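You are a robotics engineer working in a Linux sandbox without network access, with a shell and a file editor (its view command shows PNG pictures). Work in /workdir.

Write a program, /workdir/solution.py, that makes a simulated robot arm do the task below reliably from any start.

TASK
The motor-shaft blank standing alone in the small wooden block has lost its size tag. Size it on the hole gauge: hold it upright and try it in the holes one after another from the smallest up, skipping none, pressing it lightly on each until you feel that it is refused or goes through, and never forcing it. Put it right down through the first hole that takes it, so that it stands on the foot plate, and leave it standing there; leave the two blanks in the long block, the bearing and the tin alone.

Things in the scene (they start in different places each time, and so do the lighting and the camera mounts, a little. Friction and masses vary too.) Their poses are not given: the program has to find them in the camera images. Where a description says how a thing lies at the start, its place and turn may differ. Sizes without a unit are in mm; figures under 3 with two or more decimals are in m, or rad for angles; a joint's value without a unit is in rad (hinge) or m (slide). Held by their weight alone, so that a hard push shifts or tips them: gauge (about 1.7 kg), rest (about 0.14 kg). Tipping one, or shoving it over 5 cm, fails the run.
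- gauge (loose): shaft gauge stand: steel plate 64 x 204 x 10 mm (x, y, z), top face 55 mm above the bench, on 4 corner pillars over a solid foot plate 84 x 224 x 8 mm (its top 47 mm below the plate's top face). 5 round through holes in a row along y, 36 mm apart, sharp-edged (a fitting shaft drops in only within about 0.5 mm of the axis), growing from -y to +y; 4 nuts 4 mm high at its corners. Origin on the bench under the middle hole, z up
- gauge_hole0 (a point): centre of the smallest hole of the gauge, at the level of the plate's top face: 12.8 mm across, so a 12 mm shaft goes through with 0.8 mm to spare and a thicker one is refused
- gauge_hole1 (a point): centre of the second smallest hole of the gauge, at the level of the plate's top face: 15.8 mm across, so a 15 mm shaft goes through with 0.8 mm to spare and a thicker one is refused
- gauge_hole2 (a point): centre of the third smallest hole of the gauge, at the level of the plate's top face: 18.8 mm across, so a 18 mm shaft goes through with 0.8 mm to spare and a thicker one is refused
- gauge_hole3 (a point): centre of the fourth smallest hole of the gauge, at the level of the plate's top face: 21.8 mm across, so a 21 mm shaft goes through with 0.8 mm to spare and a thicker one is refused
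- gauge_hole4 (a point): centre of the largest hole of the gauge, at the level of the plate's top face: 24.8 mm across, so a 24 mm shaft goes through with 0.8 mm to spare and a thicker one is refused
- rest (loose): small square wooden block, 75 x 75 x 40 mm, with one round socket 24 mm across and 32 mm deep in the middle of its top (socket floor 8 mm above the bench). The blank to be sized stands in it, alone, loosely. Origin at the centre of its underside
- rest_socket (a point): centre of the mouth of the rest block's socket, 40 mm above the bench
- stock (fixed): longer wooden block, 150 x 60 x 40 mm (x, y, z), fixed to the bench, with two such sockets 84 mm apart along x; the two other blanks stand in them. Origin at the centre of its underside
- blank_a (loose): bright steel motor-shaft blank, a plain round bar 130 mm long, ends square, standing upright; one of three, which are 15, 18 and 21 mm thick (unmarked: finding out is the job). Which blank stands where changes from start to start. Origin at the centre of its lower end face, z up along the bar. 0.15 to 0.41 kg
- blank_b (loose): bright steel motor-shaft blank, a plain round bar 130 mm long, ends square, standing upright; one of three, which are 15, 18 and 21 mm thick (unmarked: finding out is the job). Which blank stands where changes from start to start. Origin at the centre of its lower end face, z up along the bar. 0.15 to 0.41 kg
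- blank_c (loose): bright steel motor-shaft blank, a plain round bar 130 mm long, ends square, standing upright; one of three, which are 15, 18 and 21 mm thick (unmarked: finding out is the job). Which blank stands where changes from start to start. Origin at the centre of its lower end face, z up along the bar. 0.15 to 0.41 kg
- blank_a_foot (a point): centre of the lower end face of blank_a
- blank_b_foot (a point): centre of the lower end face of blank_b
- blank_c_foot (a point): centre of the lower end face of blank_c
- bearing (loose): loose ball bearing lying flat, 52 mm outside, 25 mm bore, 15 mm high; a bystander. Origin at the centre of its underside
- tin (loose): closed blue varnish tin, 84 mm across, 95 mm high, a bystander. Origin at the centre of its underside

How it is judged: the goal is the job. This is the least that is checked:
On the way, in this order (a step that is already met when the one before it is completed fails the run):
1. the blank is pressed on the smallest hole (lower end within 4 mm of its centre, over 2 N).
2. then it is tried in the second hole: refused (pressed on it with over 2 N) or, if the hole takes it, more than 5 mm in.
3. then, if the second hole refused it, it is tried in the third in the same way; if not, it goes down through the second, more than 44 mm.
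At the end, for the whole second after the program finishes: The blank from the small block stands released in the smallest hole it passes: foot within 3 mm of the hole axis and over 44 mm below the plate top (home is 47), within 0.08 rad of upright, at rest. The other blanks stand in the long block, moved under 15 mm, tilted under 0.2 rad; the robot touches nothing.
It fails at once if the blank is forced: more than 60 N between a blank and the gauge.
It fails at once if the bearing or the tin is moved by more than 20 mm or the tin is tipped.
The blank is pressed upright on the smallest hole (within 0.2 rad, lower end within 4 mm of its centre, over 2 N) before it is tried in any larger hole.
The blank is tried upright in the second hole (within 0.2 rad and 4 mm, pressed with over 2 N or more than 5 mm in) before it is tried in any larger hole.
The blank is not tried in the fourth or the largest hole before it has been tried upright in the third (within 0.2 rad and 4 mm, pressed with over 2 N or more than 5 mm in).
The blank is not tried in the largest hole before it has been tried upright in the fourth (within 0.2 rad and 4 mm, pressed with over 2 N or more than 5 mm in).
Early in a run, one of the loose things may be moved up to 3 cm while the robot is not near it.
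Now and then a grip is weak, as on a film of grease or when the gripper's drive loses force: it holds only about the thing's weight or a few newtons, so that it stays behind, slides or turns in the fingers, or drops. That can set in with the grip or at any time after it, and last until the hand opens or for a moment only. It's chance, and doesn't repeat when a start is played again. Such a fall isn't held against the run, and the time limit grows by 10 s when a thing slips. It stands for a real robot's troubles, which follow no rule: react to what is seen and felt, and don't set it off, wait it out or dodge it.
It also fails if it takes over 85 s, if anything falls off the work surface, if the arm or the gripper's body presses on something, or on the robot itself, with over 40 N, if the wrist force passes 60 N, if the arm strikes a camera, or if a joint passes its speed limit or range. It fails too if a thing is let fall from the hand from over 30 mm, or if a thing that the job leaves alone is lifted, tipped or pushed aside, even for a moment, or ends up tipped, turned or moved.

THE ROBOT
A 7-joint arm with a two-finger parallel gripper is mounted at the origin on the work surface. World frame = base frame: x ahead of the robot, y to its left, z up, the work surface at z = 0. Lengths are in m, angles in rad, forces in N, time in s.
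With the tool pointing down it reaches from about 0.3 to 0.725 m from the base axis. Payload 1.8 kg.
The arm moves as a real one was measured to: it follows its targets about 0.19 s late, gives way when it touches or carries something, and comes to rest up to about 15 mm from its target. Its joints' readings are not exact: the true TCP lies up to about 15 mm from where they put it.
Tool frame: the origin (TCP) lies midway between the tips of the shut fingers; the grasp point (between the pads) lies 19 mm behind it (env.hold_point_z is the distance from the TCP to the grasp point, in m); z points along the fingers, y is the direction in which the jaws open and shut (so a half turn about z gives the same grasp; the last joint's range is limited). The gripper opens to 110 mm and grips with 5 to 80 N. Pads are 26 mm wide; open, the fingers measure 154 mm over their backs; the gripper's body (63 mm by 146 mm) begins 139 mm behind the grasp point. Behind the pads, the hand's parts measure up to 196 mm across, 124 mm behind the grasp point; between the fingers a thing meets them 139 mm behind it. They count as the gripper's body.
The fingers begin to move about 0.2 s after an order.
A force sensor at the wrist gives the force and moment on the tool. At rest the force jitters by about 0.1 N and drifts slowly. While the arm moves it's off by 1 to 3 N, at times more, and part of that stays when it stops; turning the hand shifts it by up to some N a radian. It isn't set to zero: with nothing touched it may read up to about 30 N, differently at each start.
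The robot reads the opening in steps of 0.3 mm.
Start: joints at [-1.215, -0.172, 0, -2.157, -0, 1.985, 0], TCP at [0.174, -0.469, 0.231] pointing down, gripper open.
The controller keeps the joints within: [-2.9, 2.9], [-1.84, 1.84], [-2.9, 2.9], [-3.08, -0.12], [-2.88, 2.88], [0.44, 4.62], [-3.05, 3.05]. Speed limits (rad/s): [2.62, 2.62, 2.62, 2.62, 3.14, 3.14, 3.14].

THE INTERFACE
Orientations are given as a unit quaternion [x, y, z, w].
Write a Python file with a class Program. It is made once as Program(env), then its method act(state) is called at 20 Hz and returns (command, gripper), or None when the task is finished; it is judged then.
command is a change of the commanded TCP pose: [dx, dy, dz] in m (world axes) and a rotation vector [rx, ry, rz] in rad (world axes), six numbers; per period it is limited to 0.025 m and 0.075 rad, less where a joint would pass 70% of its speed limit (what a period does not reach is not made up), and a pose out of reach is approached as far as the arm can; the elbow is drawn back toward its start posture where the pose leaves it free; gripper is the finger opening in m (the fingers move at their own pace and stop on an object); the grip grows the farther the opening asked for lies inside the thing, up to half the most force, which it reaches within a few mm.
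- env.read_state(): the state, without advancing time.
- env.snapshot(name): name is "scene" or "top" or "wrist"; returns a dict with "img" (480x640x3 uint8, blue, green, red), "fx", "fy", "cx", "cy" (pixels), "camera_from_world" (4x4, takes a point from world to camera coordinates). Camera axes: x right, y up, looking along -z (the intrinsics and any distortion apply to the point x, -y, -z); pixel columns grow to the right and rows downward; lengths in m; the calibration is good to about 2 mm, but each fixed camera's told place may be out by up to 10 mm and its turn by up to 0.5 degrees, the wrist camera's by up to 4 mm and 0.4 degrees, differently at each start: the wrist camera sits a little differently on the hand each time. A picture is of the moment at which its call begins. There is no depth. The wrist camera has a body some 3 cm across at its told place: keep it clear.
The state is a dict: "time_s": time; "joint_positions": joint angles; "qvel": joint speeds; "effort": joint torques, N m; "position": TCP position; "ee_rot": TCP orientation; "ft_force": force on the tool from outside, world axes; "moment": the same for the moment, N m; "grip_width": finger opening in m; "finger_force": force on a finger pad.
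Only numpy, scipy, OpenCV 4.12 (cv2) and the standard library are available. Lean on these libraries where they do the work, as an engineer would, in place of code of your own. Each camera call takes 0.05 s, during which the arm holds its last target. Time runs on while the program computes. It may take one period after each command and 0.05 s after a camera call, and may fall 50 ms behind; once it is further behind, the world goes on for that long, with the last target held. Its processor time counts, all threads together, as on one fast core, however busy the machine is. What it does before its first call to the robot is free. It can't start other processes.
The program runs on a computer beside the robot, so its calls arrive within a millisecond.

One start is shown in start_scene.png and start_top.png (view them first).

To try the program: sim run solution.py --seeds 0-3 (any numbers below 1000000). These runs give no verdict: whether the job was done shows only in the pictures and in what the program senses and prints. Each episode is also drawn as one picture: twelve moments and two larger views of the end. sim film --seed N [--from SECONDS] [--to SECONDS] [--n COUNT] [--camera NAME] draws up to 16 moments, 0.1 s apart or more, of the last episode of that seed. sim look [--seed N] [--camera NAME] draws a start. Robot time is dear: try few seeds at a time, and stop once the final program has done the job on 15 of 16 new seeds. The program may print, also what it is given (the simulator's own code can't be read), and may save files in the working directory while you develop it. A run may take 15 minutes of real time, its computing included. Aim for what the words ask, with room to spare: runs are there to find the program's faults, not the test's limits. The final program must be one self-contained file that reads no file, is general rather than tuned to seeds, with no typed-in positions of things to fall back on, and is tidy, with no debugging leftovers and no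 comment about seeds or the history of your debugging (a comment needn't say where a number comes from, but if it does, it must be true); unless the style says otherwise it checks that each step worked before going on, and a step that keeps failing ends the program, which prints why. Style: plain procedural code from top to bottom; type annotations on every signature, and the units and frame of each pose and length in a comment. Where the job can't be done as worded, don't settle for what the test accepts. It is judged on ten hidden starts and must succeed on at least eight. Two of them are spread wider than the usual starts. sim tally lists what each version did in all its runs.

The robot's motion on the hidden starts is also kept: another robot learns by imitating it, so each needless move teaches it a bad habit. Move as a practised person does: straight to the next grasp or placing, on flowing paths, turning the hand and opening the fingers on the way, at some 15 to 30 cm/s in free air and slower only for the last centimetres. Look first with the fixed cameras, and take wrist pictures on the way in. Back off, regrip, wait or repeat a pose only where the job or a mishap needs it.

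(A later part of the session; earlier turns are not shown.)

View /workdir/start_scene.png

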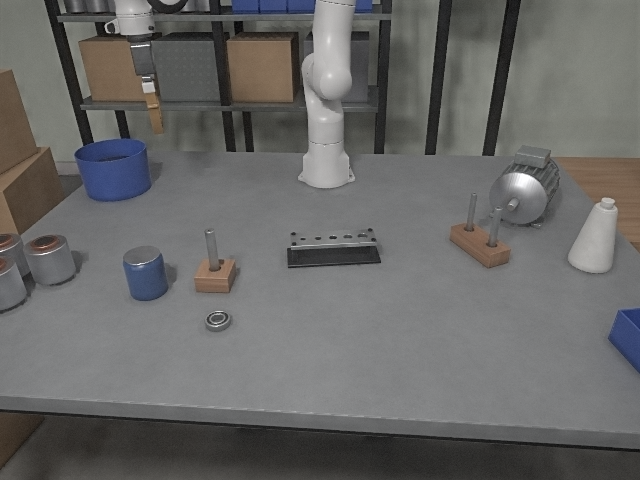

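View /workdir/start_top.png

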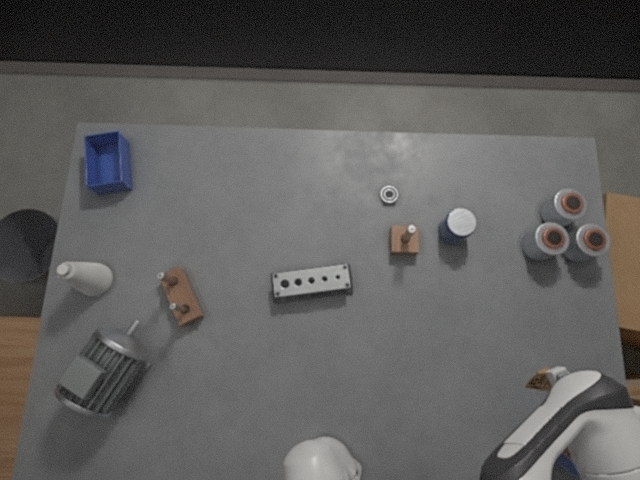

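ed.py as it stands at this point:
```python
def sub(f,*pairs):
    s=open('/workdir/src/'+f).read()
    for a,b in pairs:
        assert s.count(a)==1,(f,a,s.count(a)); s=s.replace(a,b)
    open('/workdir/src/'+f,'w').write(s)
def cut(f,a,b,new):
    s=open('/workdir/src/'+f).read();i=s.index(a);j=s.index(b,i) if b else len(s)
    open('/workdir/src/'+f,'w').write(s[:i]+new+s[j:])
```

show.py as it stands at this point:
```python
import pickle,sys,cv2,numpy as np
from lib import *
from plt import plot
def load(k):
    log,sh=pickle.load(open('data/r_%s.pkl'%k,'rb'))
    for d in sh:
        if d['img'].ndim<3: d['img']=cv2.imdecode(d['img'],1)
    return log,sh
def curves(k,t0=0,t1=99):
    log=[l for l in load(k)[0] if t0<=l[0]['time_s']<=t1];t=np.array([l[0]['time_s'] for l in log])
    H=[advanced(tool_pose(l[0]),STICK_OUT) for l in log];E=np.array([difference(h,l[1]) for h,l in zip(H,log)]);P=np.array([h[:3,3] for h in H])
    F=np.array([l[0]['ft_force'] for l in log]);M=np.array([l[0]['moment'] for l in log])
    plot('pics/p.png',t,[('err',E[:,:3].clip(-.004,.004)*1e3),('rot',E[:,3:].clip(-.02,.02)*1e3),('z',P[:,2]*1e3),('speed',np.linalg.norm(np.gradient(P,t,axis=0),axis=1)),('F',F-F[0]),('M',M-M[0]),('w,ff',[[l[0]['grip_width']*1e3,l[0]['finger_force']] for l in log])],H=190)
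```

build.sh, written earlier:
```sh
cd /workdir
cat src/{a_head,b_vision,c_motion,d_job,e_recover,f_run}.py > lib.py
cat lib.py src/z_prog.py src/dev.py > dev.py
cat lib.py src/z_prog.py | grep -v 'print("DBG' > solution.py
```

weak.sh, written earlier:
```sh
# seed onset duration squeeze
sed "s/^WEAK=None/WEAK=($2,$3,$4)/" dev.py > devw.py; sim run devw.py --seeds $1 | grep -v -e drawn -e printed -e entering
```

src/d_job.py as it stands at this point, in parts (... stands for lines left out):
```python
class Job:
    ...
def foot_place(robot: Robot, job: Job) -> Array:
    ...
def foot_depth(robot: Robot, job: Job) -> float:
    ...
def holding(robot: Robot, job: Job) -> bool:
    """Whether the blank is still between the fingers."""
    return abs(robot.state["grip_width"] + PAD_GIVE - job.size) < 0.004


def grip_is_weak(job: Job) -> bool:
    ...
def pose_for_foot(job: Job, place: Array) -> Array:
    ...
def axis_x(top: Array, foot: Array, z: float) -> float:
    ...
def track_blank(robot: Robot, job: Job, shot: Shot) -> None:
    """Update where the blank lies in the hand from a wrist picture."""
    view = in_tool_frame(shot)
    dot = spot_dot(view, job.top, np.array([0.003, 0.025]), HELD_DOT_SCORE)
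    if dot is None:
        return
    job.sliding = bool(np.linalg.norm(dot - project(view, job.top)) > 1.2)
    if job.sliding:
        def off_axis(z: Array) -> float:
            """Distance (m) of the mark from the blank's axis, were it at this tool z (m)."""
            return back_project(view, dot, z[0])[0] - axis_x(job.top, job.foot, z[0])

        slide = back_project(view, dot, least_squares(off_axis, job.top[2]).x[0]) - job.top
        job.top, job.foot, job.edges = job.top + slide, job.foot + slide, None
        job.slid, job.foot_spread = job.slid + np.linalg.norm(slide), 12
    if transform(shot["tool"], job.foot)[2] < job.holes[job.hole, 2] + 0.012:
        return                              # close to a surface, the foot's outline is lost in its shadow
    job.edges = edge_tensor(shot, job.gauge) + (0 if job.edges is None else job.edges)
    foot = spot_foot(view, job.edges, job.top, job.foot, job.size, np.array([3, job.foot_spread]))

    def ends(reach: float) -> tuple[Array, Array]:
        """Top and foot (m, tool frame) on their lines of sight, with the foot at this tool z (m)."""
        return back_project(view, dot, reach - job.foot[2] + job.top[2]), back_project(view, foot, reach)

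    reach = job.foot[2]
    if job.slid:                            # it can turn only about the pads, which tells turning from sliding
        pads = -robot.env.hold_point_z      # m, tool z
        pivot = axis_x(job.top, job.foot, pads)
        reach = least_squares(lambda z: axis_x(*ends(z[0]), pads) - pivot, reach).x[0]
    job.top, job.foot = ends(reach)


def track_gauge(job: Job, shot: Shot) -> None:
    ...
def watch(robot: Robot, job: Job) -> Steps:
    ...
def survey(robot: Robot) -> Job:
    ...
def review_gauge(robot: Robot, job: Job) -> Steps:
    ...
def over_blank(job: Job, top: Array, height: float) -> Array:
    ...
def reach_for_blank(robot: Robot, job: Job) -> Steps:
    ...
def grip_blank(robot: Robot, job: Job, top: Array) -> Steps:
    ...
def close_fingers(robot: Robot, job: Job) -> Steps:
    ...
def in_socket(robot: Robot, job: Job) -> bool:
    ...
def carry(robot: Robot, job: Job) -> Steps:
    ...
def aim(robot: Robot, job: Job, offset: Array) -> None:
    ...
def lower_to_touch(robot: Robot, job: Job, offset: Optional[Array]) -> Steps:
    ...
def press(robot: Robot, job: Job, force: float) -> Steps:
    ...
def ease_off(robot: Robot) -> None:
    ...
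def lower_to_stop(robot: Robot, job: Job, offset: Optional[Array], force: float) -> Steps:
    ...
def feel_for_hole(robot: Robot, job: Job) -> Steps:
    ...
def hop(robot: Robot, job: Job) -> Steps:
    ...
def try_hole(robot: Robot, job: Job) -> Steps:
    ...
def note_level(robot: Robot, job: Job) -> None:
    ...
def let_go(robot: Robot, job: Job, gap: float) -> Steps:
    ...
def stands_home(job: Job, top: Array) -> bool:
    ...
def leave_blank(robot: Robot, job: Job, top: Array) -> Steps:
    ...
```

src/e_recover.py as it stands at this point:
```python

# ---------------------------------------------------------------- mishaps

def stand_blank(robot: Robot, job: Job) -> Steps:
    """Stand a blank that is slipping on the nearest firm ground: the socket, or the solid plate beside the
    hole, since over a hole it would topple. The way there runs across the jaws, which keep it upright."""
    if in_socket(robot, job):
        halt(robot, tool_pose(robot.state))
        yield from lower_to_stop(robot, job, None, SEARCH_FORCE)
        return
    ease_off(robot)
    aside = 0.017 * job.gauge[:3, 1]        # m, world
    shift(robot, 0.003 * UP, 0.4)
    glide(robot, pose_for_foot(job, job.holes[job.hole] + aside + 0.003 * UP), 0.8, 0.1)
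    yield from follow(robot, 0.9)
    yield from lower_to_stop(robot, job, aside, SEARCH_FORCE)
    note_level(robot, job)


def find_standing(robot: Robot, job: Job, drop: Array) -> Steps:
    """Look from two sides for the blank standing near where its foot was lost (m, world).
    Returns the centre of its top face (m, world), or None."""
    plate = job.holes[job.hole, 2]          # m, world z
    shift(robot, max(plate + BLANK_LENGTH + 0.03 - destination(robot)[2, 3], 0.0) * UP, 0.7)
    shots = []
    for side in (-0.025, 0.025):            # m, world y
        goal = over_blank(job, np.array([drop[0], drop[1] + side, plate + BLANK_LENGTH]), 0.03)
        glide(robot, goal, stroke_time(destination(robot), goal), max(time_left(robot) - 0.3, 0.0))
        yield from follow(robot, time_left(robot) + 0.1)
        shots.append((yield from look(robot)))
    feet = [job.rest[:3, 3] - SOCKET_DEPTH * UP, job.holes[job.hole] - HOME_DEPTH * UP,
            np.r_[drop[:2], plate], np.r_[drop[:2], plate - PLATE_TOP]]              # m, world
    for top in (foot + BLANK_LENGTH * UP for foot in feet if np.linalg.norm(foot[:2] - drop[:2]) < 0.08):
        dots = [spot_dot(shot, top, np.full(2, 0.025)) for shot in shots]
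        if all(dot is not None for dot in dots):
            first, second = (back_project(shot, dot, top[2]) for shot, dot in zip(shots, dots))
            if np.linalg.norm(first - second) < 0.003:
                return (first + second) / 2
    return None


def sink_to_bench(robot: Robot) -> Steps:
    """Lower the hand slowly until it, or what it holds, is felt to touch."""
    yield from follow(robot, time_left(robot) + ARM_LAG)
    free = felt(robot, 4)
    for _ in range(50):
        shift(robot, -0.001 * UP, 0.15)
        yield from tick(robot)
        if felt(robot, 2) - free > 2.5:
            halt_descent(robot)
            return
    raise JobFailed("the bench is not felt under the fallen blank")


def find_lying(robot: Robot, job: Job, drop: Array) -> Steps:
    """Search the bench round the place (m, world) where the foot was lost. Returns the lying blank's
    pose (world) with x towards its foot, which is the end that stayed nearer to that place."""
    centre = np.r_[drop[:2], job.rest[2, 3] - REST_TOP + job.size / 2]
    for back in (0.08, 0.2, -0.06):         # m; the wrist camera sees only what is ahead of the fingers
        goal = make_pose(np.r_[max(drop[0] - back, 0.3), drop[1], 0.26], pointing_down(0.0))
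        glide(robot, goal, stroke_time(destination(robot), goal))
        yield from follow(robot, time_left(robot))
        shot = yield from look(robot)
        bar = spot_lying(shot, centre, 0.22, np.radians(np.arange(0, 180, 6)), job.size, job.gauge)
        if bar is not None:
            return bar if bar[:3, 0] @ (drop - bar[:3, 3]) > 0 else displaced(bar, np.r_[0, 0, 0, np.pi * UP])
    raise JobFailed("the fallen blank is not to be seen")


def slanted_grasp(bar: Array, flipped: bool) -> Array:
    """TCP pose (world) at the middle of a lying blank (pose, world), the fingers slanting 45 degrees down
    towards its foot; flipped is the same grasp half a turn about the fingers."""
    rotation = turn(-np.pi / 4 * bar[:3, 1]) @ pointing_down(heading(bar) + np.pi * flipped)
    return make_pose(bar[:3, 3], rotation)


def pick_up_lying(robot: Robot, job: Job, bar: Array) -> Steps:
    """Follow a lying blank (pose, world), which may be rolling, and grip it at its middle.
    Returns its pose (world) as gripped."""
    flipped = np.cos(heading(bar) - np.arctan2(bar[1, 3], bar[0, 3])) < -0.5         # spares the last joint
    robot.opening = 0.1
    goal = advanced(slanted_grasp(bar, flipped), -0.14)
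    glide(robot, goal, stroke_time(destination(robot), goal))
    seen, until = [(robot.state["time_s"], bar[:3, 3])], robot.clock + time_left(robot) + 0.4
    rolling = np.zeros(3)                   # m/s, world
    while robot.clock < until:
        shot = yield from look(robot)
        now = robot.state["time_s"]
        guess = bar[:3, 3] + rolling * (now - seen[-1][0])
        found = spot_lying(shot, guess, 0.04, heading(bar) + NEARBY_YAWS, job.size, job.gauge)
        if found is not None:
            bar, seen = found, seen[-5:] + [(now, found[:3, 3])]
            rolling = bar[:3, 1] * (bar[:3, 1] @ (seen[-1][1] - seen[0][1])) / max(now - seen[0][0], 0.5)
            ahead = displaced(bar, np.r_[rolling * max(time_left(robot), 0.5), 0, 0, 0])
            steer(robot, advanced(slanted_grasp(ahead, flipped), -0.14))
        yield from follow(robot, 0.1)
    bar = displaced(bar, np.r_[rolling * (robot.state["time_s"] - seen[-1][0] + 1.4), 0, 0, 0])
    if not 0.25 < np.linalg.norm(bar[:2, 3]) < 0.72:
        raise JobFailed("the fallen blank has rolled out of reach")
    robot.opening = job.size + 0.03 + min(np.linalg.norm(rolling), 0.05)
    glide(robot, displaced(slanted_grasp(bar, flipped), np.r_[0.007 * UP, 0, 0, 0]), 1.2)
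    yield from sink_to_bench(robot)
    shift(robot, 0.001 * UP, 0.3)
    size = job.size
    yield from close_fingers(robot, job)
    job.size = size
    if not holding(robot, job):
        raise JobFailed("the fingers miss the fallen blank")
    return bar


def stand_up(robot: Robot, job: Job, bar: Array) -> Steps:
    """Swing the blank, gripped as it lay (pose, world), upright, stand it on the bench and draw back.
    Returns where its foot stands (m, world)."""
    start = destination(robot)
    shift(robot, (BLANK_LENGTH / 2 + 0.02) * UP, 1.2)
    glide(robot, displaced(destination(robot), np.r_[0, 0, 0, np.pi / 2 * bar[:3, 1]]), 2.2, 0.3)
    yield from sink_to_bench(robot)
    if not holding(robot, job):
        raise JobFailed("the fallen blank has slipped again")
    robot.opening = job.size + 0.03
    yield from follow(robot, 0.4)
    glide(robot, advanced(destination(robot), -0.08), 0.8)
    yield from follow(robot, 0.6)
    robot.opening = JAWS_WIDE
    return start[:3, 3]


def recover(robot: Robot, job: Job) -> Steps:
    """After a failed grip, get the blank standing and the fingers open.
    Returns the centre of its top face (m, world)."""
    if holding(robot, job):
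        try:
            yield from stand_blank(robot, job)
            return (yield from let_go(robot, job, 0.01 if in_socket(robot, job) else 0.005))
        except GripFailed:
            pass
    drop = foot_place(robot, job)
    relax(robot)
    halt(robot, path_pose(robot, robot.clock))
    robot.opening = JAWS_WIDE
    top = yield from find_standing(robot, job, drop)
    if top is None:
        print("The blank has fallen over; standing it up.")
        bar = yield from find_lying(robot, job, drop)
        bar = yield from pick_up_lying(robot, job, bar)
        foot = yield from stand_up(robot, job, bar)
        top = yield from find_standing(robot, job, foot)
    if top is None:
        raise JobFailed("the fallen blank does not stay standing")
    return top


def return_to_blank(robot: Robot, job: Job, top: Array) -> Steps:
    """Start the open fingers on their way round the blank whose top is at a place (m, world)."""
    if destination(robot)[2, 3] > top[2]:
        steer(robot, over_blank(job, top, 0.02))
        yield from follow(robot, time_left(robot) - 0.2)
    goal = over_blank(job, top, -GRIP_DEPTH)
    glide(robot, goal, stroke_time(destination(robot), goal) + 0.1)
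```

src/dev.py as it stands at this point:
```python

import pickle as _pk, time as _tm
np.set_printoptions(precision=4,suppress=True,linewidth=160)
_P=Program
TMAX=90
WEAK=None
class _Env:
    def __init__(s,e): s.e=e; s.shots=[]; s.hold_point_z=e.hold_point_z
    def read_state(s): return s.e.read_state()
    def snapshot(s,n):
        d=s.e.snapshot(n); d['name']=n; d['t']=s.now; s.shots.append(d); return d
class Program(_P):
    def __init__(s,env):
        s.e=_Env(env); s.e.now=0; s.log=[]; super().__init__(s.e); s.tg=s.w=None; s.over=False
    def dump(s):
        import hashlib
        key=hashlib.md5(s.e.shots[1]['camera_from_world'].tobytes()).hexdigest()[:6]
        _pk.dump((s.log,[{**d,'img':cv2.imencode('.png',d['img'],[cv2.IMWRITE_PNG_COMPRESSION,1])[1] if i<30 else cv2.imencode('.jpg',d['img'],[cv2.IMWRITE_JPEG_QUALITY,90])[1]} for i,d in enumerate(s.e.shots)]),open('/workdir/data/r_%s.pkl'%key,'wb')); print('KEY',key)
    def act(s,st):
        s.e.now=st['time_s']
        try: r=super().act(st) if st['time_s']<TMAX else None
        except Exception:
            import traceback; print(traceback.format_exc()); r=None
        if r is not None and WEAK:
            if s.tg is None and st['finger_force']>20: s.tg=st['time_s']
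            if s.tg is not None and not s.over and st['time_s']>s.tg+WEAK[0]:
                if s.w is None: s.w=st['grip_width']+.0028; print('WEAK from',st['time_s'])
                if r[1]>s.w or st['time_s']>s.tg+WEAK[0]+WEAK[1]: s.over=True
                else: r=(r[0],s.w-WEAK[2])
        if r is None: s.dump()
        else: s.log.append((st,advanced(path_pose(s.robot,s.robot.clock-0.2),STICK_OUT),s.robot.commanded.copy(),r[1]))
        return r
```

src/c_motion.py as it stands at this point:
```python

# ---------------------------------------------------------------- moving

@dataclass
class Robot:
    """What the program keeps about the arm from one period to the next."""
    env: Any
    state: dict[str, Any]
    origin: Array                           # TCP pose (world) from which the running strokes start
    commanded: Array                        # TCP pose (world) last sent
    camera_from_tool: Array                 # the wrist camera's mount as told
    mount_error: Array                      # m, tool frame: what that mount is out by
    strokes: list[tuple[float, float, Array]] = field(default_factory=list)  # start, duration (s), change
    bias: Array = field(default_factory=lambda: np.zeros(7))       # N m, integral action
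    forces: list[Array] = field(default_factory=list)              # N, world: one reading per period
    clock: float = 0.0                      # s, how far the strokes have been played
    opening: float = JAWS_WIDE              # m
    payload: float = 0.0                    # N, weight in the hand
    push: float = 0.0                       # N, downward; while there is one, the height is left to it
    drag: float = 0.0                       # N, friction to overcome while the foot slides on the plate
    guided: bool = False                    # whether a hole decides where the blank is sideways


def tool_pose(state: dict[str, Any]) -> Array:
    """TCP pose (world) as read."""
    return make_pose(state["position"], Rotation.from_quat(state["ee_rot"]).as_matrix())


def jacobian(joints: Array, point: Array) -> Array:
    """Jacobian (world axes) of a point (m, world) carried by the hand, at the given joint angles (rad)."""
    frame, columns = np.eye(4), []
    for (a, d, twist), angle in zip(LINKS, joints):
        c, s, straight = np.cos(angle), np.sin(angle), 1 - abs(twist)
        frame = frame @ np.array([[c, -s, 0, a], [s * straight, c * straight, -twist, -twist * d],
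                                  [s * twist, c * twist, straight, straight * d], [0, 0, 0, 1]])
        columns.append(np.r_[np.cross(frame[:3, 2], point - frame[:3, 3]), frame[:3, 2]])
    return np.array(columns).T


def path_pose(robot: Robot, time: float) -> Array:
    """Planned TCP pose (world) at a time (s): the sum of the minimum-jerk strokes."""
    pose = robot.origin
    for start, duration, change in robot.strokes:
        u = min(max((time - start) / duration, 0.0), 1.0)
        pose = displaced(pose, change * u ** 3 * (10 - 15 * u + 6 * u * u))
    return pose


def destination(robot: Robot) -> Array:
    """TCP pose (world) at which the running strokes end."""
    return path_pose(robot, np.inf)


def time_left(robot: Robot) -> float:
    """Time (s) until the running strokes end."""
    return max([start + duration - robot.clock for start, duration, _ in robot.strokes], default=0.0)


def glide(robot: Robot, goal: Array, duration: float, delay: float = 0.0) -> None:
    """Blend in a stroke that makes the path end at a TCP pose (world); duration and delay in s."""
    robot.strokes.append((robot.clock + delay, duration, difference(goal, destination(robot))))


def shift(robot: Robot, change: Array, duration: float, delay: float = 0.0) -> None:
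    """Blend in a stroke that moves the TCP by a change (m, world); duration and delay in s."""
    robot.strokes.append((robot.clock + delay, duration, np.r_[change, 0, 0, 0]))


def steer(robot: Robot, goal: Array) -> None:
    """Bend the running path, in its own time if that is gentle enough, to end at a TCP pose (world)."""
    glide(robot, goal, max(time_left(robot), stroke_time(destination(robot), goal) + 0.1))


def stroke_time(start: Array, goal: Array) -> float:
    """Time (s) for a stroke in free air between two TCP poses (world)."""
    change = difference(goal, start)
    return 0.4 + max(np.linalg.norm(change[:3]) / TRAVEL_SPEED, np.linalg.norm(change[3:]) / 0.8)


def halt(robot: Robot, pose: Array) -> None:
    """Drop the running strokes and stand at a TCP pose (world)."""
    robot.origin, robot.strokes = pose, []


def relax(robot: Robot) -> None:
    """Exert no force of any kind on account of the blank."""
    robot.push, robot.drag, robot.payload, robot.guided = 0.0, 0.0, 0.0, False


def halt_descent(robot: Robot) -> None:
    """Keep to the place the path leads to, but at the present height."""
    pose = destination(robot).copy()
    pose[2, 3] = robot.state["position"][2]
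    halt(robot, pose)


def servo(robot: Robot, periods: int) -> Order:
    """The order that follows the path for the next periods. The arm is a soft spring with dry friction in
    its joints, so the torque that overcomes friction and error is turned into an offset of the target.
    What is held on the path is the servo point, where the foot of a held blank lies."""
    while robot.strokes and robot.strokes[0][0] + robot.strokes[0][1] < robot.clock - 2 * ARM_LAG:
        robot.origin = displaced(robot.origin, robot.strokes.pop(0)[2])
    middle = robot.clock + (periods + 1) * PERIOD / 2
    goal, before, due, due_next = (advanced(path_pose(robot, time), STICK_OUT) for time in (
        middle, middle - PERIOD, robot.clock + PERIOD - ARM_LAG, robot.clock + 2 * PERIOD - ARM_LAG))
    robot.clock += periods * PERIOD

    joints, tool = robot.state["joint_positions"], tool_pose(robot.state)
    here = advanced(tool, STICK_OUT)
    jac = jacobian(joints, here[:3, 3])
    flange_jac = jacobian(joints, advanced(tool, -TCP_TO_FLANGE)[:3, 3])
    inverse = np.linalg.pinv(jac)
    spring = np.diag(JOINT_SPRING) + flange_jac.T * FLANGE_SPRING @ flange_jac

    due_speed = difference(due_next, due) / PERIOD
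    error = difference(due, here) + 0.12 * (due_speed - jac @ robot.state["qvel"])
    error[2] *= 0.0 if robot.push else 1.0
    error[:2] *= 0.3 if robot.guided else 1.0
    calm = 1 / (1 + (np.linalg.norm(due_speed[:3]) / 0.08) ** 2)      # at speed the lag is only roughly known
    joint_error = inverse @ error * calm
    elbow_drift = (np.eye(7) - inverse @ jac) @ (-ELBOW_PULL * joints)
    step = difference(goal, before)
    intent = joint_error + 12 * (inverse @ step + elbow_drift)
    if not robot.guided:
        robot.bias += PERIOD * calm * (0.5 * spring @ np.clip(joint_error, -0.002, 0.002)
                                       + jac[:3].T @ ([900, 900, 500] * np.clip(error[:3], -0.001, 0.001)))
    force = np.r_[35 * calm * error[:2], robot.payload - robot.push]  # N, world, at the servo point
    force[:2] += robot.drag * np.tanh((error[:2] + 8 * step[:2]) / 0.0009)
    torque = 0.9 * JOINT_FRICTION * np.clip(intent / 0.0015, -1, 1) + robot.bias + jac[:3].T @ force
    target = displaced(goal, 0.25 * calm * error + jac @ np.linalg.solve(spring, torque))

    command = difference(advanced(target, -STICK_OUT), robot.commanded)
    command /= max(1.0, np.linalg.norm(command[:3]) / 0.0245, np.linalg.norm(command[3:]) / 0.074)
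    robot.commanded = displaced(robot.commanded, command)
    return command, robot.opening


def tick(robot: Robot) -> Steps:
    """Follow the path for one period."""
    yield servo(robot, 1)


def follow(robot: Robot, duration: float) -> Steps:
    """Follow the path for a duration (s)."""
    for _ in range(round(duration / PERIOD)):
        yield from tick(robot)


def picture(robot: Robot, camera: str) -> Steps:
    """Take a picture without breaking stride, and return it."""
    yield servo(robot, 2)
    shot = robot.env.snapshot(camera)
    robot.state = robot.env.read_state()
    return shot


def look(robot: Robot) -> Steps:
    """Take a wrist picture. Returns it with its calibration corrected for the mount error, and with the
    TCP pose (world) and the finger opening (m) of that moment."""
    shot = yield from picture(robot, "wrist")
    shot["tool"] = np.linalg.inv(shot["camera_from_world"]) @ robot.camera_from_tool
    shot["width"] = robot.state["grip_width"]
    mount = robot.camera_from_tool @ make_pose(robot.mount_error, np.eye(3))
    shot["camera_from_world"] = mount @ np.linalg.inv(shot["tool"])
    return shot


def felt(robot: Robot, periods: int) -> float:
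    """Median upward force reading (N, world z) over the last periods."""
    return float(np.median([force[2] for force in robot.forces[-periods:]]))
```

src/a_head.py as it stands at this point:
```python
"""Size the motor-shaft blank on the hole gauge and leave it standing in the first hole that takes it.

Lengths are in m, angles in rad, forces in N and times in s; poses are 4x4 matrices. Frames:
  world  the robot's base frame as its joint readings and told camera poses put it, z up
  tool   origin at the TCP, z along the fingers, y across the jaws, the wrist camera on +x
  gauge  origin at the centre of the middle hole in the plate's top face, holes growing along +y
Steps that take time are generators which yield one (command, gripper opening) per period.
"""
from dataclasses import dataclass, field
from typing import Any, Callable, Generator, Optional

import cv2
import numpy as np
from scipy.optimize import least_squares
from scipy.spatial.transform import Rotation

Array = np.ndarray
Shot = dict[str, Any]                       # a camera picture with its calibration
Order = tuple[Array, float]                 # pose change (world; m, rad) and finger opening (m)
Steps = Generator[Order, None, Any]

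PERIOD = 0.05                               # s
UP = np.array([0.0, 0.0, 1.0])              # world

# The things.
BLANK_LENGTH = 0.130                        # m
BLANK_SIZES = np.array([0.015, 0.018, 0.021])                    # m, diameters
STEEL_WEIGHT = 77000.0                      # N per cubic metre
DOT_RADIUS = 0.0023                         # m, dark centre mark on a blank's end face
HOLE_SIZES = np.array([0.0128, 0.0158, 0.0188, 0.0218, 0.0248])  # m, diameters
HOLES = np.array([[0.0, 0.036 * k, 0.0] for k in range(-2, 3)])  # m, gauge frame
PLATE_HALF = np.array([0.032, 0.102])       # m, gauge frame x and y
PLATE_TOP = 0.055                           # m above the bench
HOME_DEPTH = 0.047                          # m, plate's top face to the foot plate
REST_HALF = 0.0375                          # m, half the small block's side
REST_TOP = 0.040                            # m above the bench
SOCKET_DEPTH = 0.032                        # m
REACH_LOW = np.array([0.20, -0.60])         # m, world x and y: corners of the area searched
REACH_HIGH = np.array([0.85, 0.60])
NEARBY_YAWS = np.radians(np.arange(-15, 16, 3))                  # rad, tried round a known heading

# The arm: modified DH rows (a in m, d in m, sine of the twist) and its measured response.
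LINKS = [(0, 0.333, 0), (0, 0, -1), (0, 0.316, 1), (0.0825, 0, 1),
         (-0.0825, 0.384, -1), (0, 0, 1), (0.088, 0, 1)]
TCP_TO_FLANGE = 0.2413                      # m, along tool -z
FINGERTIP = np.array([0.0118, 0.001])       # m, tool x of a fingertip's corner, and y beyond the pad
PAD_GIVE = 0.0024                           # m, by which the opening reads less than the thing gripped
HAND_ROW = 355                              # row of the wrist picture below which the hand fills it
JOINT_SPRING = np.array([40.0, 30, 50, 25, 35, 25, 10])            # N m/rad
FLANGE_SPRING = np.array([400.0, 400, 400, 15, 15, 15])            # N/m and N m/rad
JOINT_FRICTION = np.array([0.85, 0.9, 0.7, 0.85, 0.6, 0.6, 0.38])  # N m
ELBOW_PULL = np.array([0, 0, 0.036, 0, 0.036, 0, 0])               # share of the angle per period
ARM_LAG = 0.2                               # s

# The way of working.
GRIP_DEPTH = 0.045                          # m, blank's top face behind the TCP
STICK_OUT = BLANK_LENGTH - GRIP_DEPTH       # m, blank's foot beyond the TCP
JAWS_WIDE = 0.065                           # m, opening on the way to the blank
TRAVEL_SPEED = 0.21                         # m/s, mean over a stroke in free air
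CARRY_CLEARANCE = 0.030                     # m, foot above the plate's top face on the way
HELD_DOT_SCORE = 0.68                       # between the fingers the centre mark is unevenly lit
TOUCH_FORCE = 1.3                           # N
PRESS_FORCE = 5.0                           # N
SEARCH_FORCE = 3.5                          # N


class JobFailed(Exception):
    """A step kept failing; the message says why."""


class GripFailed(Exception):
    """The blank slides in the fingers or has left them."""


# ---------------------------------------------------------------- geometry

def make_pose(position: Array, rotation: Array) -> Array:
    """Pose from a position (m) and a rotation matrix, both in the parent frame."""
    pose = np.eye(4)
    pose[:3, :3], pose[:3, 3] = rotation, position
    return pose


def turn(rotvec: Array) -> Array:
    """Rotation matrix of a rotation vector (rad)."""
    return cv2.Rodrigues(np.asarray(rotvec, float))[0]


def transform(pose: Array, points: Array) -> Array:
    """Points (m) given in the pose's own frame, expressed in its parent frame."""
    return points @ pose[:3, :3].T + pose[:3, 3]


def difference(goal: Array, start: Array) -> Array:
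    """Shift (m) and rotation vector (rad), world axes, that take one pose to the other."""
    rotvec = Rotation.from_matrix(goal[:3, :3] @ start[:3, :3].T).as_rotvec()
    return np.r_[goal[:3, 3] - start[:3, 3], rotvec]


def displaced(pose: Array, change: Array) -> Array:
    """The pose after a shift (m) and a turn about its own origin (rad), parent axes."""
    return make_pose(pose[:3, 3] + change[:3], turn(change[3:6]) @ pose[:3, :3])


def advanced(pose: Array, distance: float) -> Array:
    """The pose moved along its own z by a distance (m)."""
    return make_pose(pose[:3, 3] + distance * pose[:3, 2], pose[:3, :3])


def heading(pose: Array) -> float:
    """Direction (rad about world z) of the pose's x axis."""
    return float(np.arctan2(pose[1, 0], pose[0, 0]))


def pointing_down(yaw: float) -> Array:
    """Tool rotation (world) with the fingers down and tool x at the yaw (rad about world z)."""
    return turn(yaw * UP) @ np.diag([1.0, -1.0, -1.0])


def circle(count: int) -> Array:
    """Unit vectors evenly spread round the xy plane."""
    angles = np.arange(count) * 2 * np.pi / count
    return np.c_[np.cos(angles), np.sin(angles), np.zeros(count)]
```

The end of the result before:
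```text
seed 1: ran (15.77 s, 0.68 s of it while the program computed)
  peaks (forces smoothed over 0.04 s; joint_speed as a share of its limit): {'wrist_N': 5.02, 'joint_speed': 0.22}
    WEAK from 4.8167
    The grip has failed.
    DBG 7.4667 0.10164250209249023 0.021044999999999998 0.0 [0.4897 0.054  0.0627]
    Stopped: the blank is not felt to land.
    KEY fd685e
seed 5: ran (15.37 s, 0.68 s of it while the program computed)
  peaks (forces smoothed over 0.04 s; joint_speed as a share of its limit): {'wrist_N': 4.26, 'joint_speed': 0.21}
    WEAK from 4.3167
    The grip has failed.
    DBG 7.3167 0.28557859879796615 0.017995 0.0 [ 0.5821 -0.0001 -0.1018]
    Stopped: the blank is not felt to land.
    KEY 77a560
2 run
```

```bash
cd /workdir; python3 - <<'E'
from ed import *
sub('d_job.py',('''    return abs(robot.state["grip_width"] + PAD_GIVE - job.size) < 0.004
''','''    gone = job.sliding and robot.state["finger_force"] < 0.1
    return abs(robot.state["grip_width"] + PAD_GIVE - job.size) < 0.004 and not gone
'''),('''    if dot is None:
        return
''','''    if dot is None:
        job.sliding = robot.state["finger_force"] < 0.1
        return
'''),('''    if not holding(robot, job):
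        raise GripFailed
    track_gauge(job, shot)
    track_blank(robot, job, shot)
''','''    if holding(robot, job):
        track_gauge(job, shot)
        track_blank(robot, job, shot)
    if not holding(robot, job):
        raise GripFailed
'''))
sub('e_recover.py',("    job.size = size\n","    job.size, job.sliding = size, False\n"))
sub('dev.py',("                if r[1]>s.w or","                s.z=s.z+1 if st['finger_force']<.01 else 0\n                if s.z>5 or r[1]>s.w or"),("s.over=False","s.over=False; s.z=0"))
E
bash build.sh; bash weak.sh 1,5 1.25 99 0.00003
```

```text
seed 1: ran (17.38 s, 0.58 s of it while the program computed)
  peaks (forces smoothed over 0.04 s; joint_speed as a share of its limit): {'wrist_N': 8.85, 'joint_speed': 0.6}
    WEAK from 4.8167
    The grip has failed.
    DBG 5.2167 0.023542836068341462 0.021044999999999998 0.0 [ 0.5311 -0.1732  0.0623]
    The blank has fallen over; standing it up.
    DBG lying 0.67 [ 0.5261 -0.1007] 1.68
    DBG lying 0.67 [ 0.5261 -0.1007] -1.47
    DBG lying 0.67 [ 0.5261 -0.0982] -1.47
    DBG lying 0.68 [ 0.5262 -0.0982] -1.47
    DBG lying 0.69 [ 0.5264 -0.0982] -1.47
    DBG lying 0.65 [ 0.5265 -0.0906] -1.47
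    DBG lying 0.65 [ 0.5293 -0.0956] -1.47
    DBG lying 0.68 [ 0.5326 -0.0955] -1.57
    DBG lying 0.65 [ 0.5289 -0.098 ] -1.36
    DBG lying 0.67 [ 0.5294 -0.0879] -1.36
    DBG lying 0.61 [ 0.5304 -0.0827] -1.41
    DBG lying 0.66 [ 0.5289 -0.0801] -1.47
    DBG lying 0.67 [ 0.5266 -0.08  ] -1.41
    DBG lying 0.67 [ 0.5284 -0.0801] -1.41
    DBG lying 0.68 [ 0.5264 -0.0801] -1.41
    DBG lying 0.67 [ 0.526  -0.0801] -1.41
    Stopped: the fingers miss the fallen blank.
    KEY fd685e
seed 5: ran (21.52 s, 0.57 s of it while the program computed)
  peaks (forces smoothed over 0.04 s; joint_speed as a share of its limit): {'wrist_N': 3.95, 'joint_speed': 0.61}
    WEAK from 4.3083
    The grip has failed.
    DBG 4.7083 0.01506111253229074 0.017995 0.008647386857774109 [ 0.4858 -0.2448  0.0704]
    The blank has fallen over; standing it up.
    DBG lying 0.72 [ 0.5308 -0.1773] 1.05
    DBG lying 0.72 [ 0.5308 -0.1773] -2.09
    DBG lying 0.71 [ 0.5333 -0.1723] -2.09
    DBG lying 0.71 [ 0.5357 -0.1772] -2.09
    DBG lying 0.72 [ 0.5347 -0.1706] -2.09
    DBG lying 0.7 [ 0.5347 -0.1706] -2.09
    DBG lying 0.71 [ 0.5347 -0.1706] -2.09
    DBG lying 0.67 [ 0.5346 -0.1681] -2.15
    DBG lying 0.65 [ 0.5344 -0.1679] -2.15
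    DBG lying 0.69 [ 0.5384 -0.1673] -2.09
    DBG lying 0.4 [ 0.5187 -0.1924] -1.88
    DBG lying 0.5 [ 0.5221 -0.1794] -1.99
    DBG lying 0.7 [ 0.5306 -0.1662] -2.04
    DBG lying 0.68 [ 0.5323 -0.1633] -2.09
    DBG lying 0.65 [ 0.5316 -0.1629] -2.09
    DBG lying 0.65 [ 0.5302 -0.1646] -2.09
    DBG lying 0.65 [ 0.5296 -0.1642] -2.09
    DBG lying 0.65 [ 0.5294 -0.1641] -2.09
    DBG lying 0.63 [ 0.529  -0.1664] -2.09
    Stopped: the bench is not felt under the fallen blank.
    KEY 77a560
2 run
```

```bash
cd /workdir; sim film --seed 1 --from 4.9 --to 6.0 --n 12; sim film --seed 1 --from 10 --to 16 --n 12; sim film --seed 5 --from 12 --to 20 --n 12; python3 -c "
from show import *
log=load('77a560')[0]
for l in log[::10]: print(l[0]['time_s'],l[0]['position'].round(3),l[0]['joint_positions'].round(2),l[0]['ft_force'].round(1),round(l[0]['grip_width'],4),(difference(advanced(tool_pose(l[0]),.085),l[1])*1e3).round())
"|tail -24
```

```text
picture: /workdir/pics/part_2_1.png
picture: /workdir/pics/part_3_1.png
picture: /workdir/pics/part_4_5.png
6.7583 [ 0.489 -0.222  0.213] [-0.54 -0.04  0.12 -2.05  0.    2.01 -0.28] [ 0.4 -7.3 -1.5] 0.065 [ 3. -1. -2.  0.  7.  7.]
7.3083 [ 0.477 -0.225  0.217] [-0.54 -0.07  0.1  -2.08  0.    2.   -0.31] [ 0.6 -7.2 -2.1] 0.065 [ 3. -2. -5. -1.  8. -4.]
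7.8083 [ 0.41  -0.248  0.261] [-0.55 -0.25  0.01 -2.16  0.    1.91 -0.53] [-1.5 -8.2 -0.7] 0.065 [  4.  -3.   1.   2.   1. -18.]
8.5083 [ 0.413 -0.239  0.255] [-0.55 -0.27  0.03 -2.2   0.    1.95 -0.47] [-0.2 -7.9 -1.1] 0.1 [-0.  1.  2. 18.  6. 27.]
9.2083 [ 0.454 -0.202  0.22 ] [-0.57 -0.31  0.26 -2.37 -0.16  2.19  0.29] [-0.3 -6.3 -2.1] 0.1 [-5.  0.  3. 19. 18. 49.]
9.8583 [ 0.495 -0.158  0.178] [-0.64 -0.1   0.6  -2.28 -0.54  2.13  1.35] [ 1.7 -4.4 -1.9] 0.1 [-29. -17.  19. 110.  84. 312.]
10.5083 [ 0.543 -0.104  0.129] [-0.32  0.42  0.54 -1.83 -0.8   1.68  2.27] [ 2.5 -4.  -3.5] 0.1 [-11. -10.  10.  81.  46. 167.]
11.2083 [ 0.569 -0.084  0.113] [-0.08  0.62  0.34 -1.54 -0.74  1.53  2.43] [ 3.8 -5.1 -3.8] 0.1 [ -5.  -8.   3.  49.  24. 108.]
11.7583 [ 0.572 -0.084  0.111] [-0.    0.62  0.24 -1.52 -0.69  1.56  2.43] [ 3.1 -4.9 -3.1] 0.0741 [-1. -3.  2. 41. 11. 87.]
12.2583 [ 0.549 -0.133  0.061] [ 0.01  0.58  0.11 -1.71 -0.68  1.76  2.42] [ 4.2 -4.2 -2.6] 0.0494 [ 4. -3.  4. 50. 11. 99.]
12.7583 [ 0.519 -0.172  0.02 ] [ 0.01  0.57  0.03 -1.84 -0.69  1.89  2.42] [ 3.6 -5.1 -3.2] 0.0494 [-5. -6.  1. 54. 29. 98.]
13.2583 [ 0.519 -0.17   0.021] [ 0.06  0.57 -0.02 -1.84 -0.68  1.9   2.42] [ 3.1 -4.9 -3.6] 0.0494 [-5. -5.  7. 41. 28. 97.]
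13.7583 [ 0.519 -0.17   0.013] [ 0.1   0.59 -0.06 -1.84 -0.66  1.92  2.42] [ 3.2 -5.2 -0.8] 0.0494 [-5. -5. 10. 39. 26. 97.]
14.2583 [ 0.523 -0.169  0.016] [ 0.13  0.59 -0.09 -1.83 -0.64  1.92  2.42] [ 3.8 -5.1 -3.5] 0.0241 [-1. -4.  1. 35. 15. 88.]
14.7583 [ 0.523 -0.168  0.017] [ 0.15  0.59 -0.11 -1.83 -0.63  1.93  2.41] [ 3.2 -5.3 -4.5] 0.014 [-1. -2.  0. 37. 11. 83.]
15.2583 [ 0.53  -0.166  0.046] [ 0.16  0.51 -0.14 -1.86 -0.6   1.93  2.33] [ 2.1 -4.4 -6.3] 0.014 [  8.   0. -13.  54.  14. 116.]
15.7583 [ 0.534 -0.166  0.095] [ 0.03  0.24 -0.15 -2.03 -0.37  2.13  2.07] [ 3.1 -4.4 -4.5] 0.014 [ 10.  -1.  -4.  15.  -3. 119.]
16.2583 [ 0.525 -0.171  0.1  ] [-0.23  0.08 -0.21 -2.25  0.4   2.35  1.27] [ 2.8 -7.7 -2.5] 0.014 [  1.  -7.   1. -31. -60.  95.]
16.7583 [ 0.518 -0.176  0.099] [-0.45  0.19 -0.23 -2.22  0.9   2.11  0.73] [-0.  -9.3 -2.8] 0.014 [ -5. -14.  -1. -69. -83.  41.]
17.2583 [ 0.525 -0.174  0.097] [-0.54  0.25 -0.17 -2.17  0.95  2.03  0.69] [ 1.8 -8.7 -3. ] 0.014 [  0. -11.  -2. -50. -75.  31.]
17.7583 [ 0.526 -0.172  0.094] [-0.6   0.26 -0.12 -2.17  0.95  2.04  0.69] [ 1.5 -9.1 -4.2] 0.014 [  2.  -8.   2. -41. -76.  28.]
18.2583 [ 0.526 -0.171  0.083] [-0.64  0.28 -0.07 -2.17  0.95  2.06  0.68] [ 1.1 -9.3 -3.5] 0.014 [  1.  -7.   1. -39. -74.  28.]
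18.7583 [ 0.525 -0.17   0.072] [-0.68  0.3  -0.02 -2.17  0.95  2.08  0.67] [ 1.5 -9.2 -3.4] 0.014 [  1.  -6.   0. -36. -73.  31.]
19.2583 [ 0.525 -0.169  0.062] [-0.71  0.32  0.01 -2.17  0.95  2.1   0.66] [ 1.4 -9.  -3.2] 0.014 [  0.  -4.   0. -33. -72.  32.]
```

View /workdir/pics/part_2_1.png

View /workdir/pics/part_3_1.png

View /workdir/pics/part_4_5.png

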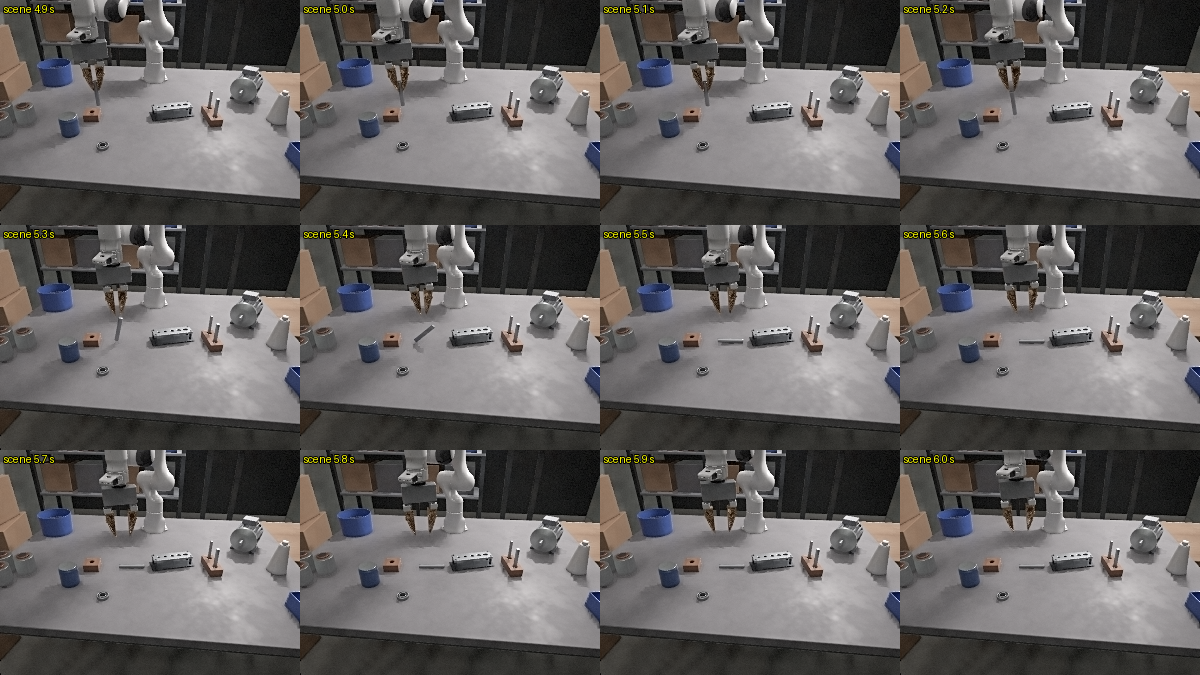

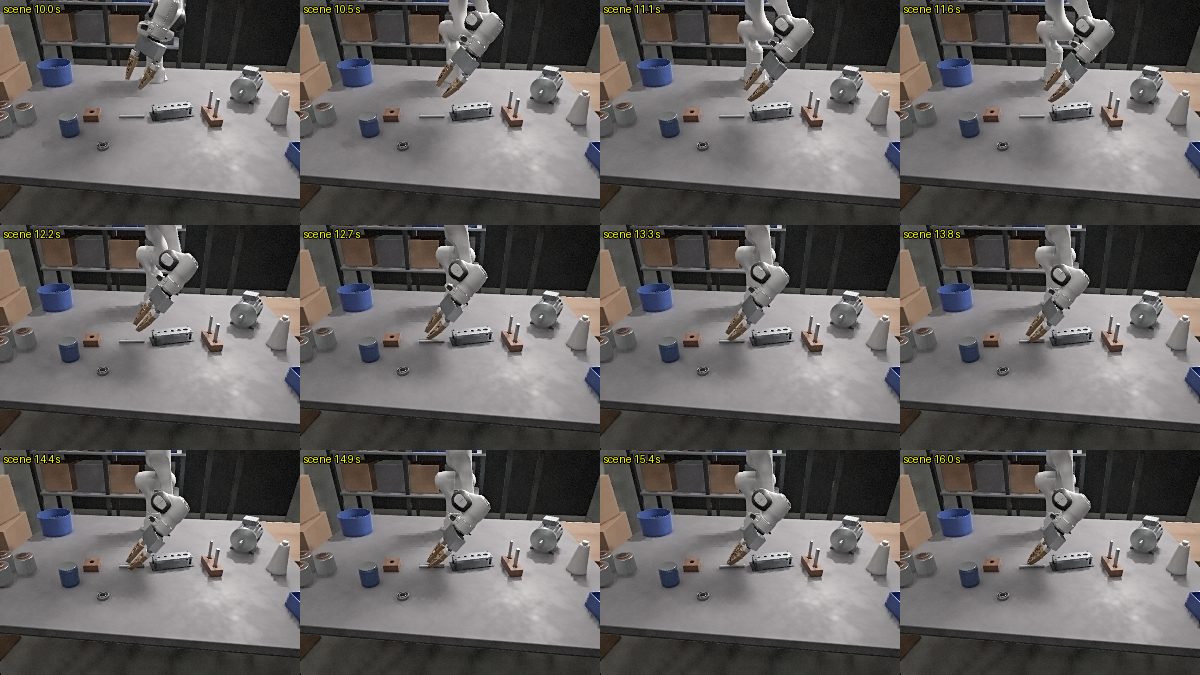

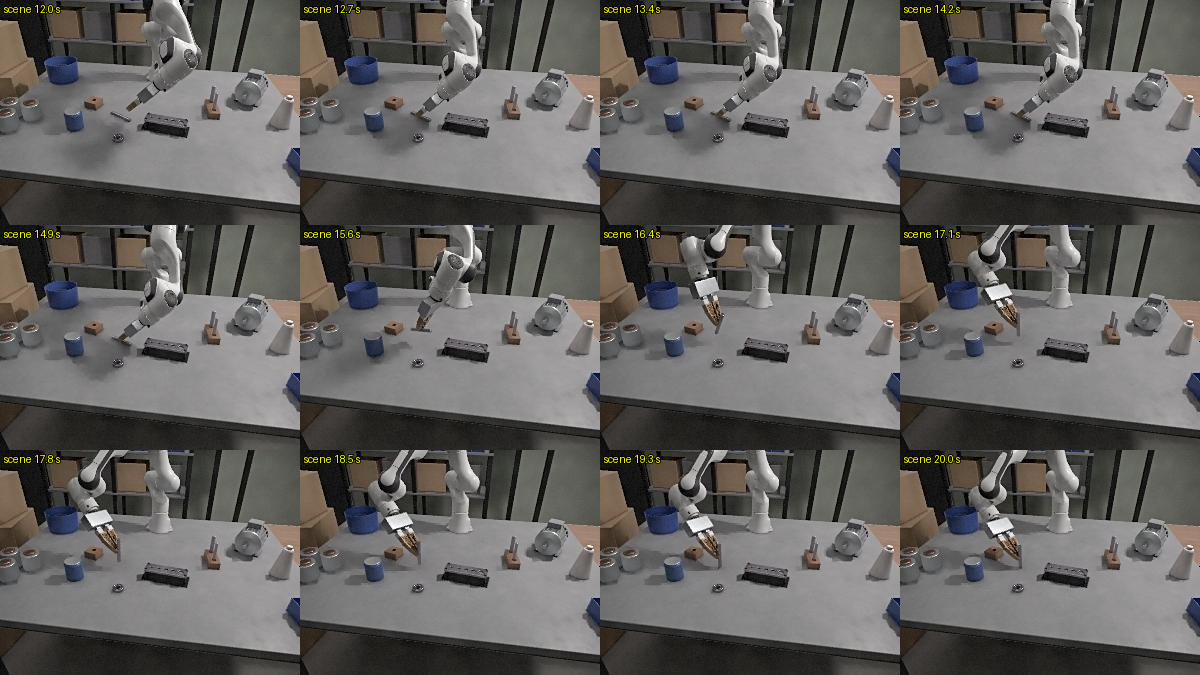

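```bash
cd /workdir; python3 - <<'E'
from ed import *
sub('c_motion.py',('''    command /= max(1.0, np.linalg.norm(command[:3]) / 0.0245, np.linalg.norm(command[3:]) / 0.074)
''','''    joint_step = np.linalg.pinv(jacobian(joints, tool[:3, 3])) @ command
    command /= max(1.0, np.linalg.norm(command[:3]) / 0.0245, np.linalg.norm(command[3:]) / 0.074,
                   np.max(abs(joint_step) / (0.5 * PERIOD * JOINT_SPEEDS)))         # what is clipped is lost
'''),("change[3:]) / 0.8)","change[3:]) / TURN_SPEED)"))
sub('a_head.py',("JOINT_SPRING =","JOINT_SPEEDS = np.array([2.62, 2.62, 2.62, 2.62, 3.14, 3.14, 3.14])  # rad/s\nJOINT_SPRING ="),("CARRY_CLEARANCE =","TURN_SPEED = 0.7                            # rad/s, likewise\nCARRY_CLEARANCE ="))
sub('e_recover.py',("range(50)","range(60)"),("2.2, 0.3)","3.0, 0.3)"),("    glide(robot, goal, stroke_time(destination(robot), goal))\n    seen,","    glide(robot, goal, 1.3 * stroke_time(destination(robot), goal))\n    seen,"))
E
bash build.sh; bash weak.sh 1,5 1.25 99 0.00003 | grep -v lying
```

```text
seed 1: ran (47.0 s, 0.75 s of it while the program computed)
  peaks (forces smoothed over 0.04 s; joint_speed as a share of its limit): {'wrist_N': 5.11, 'joint_speed': 0.48}
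    WEAK from 5.0667
    The grip has failed.
    DBG 5.4667 0.02256263776455578 0.021044999999999998 0.0 [ 0.5314 -0.1737  0.0633]
    The blank has fallen over; standing it up.
    DBG on plate 0 33.1167 [1.6627 0.9799 0.    ] 4.523397755498923 [2.0636 0.377 ] -3.7947146557454485
    The 12.8 mm hole refuses the blank.
    DBG on plate 1 36.3167 [0.5628 0.0691 0.    ] 4.249609848748253 [2.0636 0.377 ] -4.615232359843451
    The 15.8 mm hole refuses the blank.
    DBG on plate 2 39.4167 [0.3924 0.0999 0.    ] 4.431603034369141 [2.0636 0.377 ] -4.639698157767151
    The 18.8 mm hole refuses the blank.
    DBG home 43.7667 [  1.0642  -0.3966 -47.0604]
    The 21.8 mm hole takes the blank; it stands there.
    KEY fd685e
seed 5: ran (44.03 s, 0.78 s of it while the program computed)
  peaks (forces smoothed over 0.04 s; joint_speed as a share of its limit): {'wrist_N': 3.46, 'joint_speed': 0.46}
    WEAK from 4.5667
    The grip has failed.
    DBG 4.9667 0.01468086918972776 0.017995 0.008654013799969107 [ 0.4864 -0.245   0.071 ]
    The blank has fallen over; standing it up.
    DBG on plate 0 33.1667 [ 1.2224 -0.6653  0.    ] 4.312316768676851 [ 1.3595 -0.3759] -2.1308432792341154
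    The 12.8 mm hole refuses the blank.
    DBG on plate 1 36.2667 [ 0.2636 -0.0732  0.    ] 4.275405458169928 [ 1.3595 -0.3759] -3.1542596427730842
    The 15.8 mm hole refuses the blank.
    DBG home 40.7667 [  0.7024  -0.2225 -46.8902]
    The 18.8 mm hole takes the blank; it stands there.
    KEY 77a560
2 run
```

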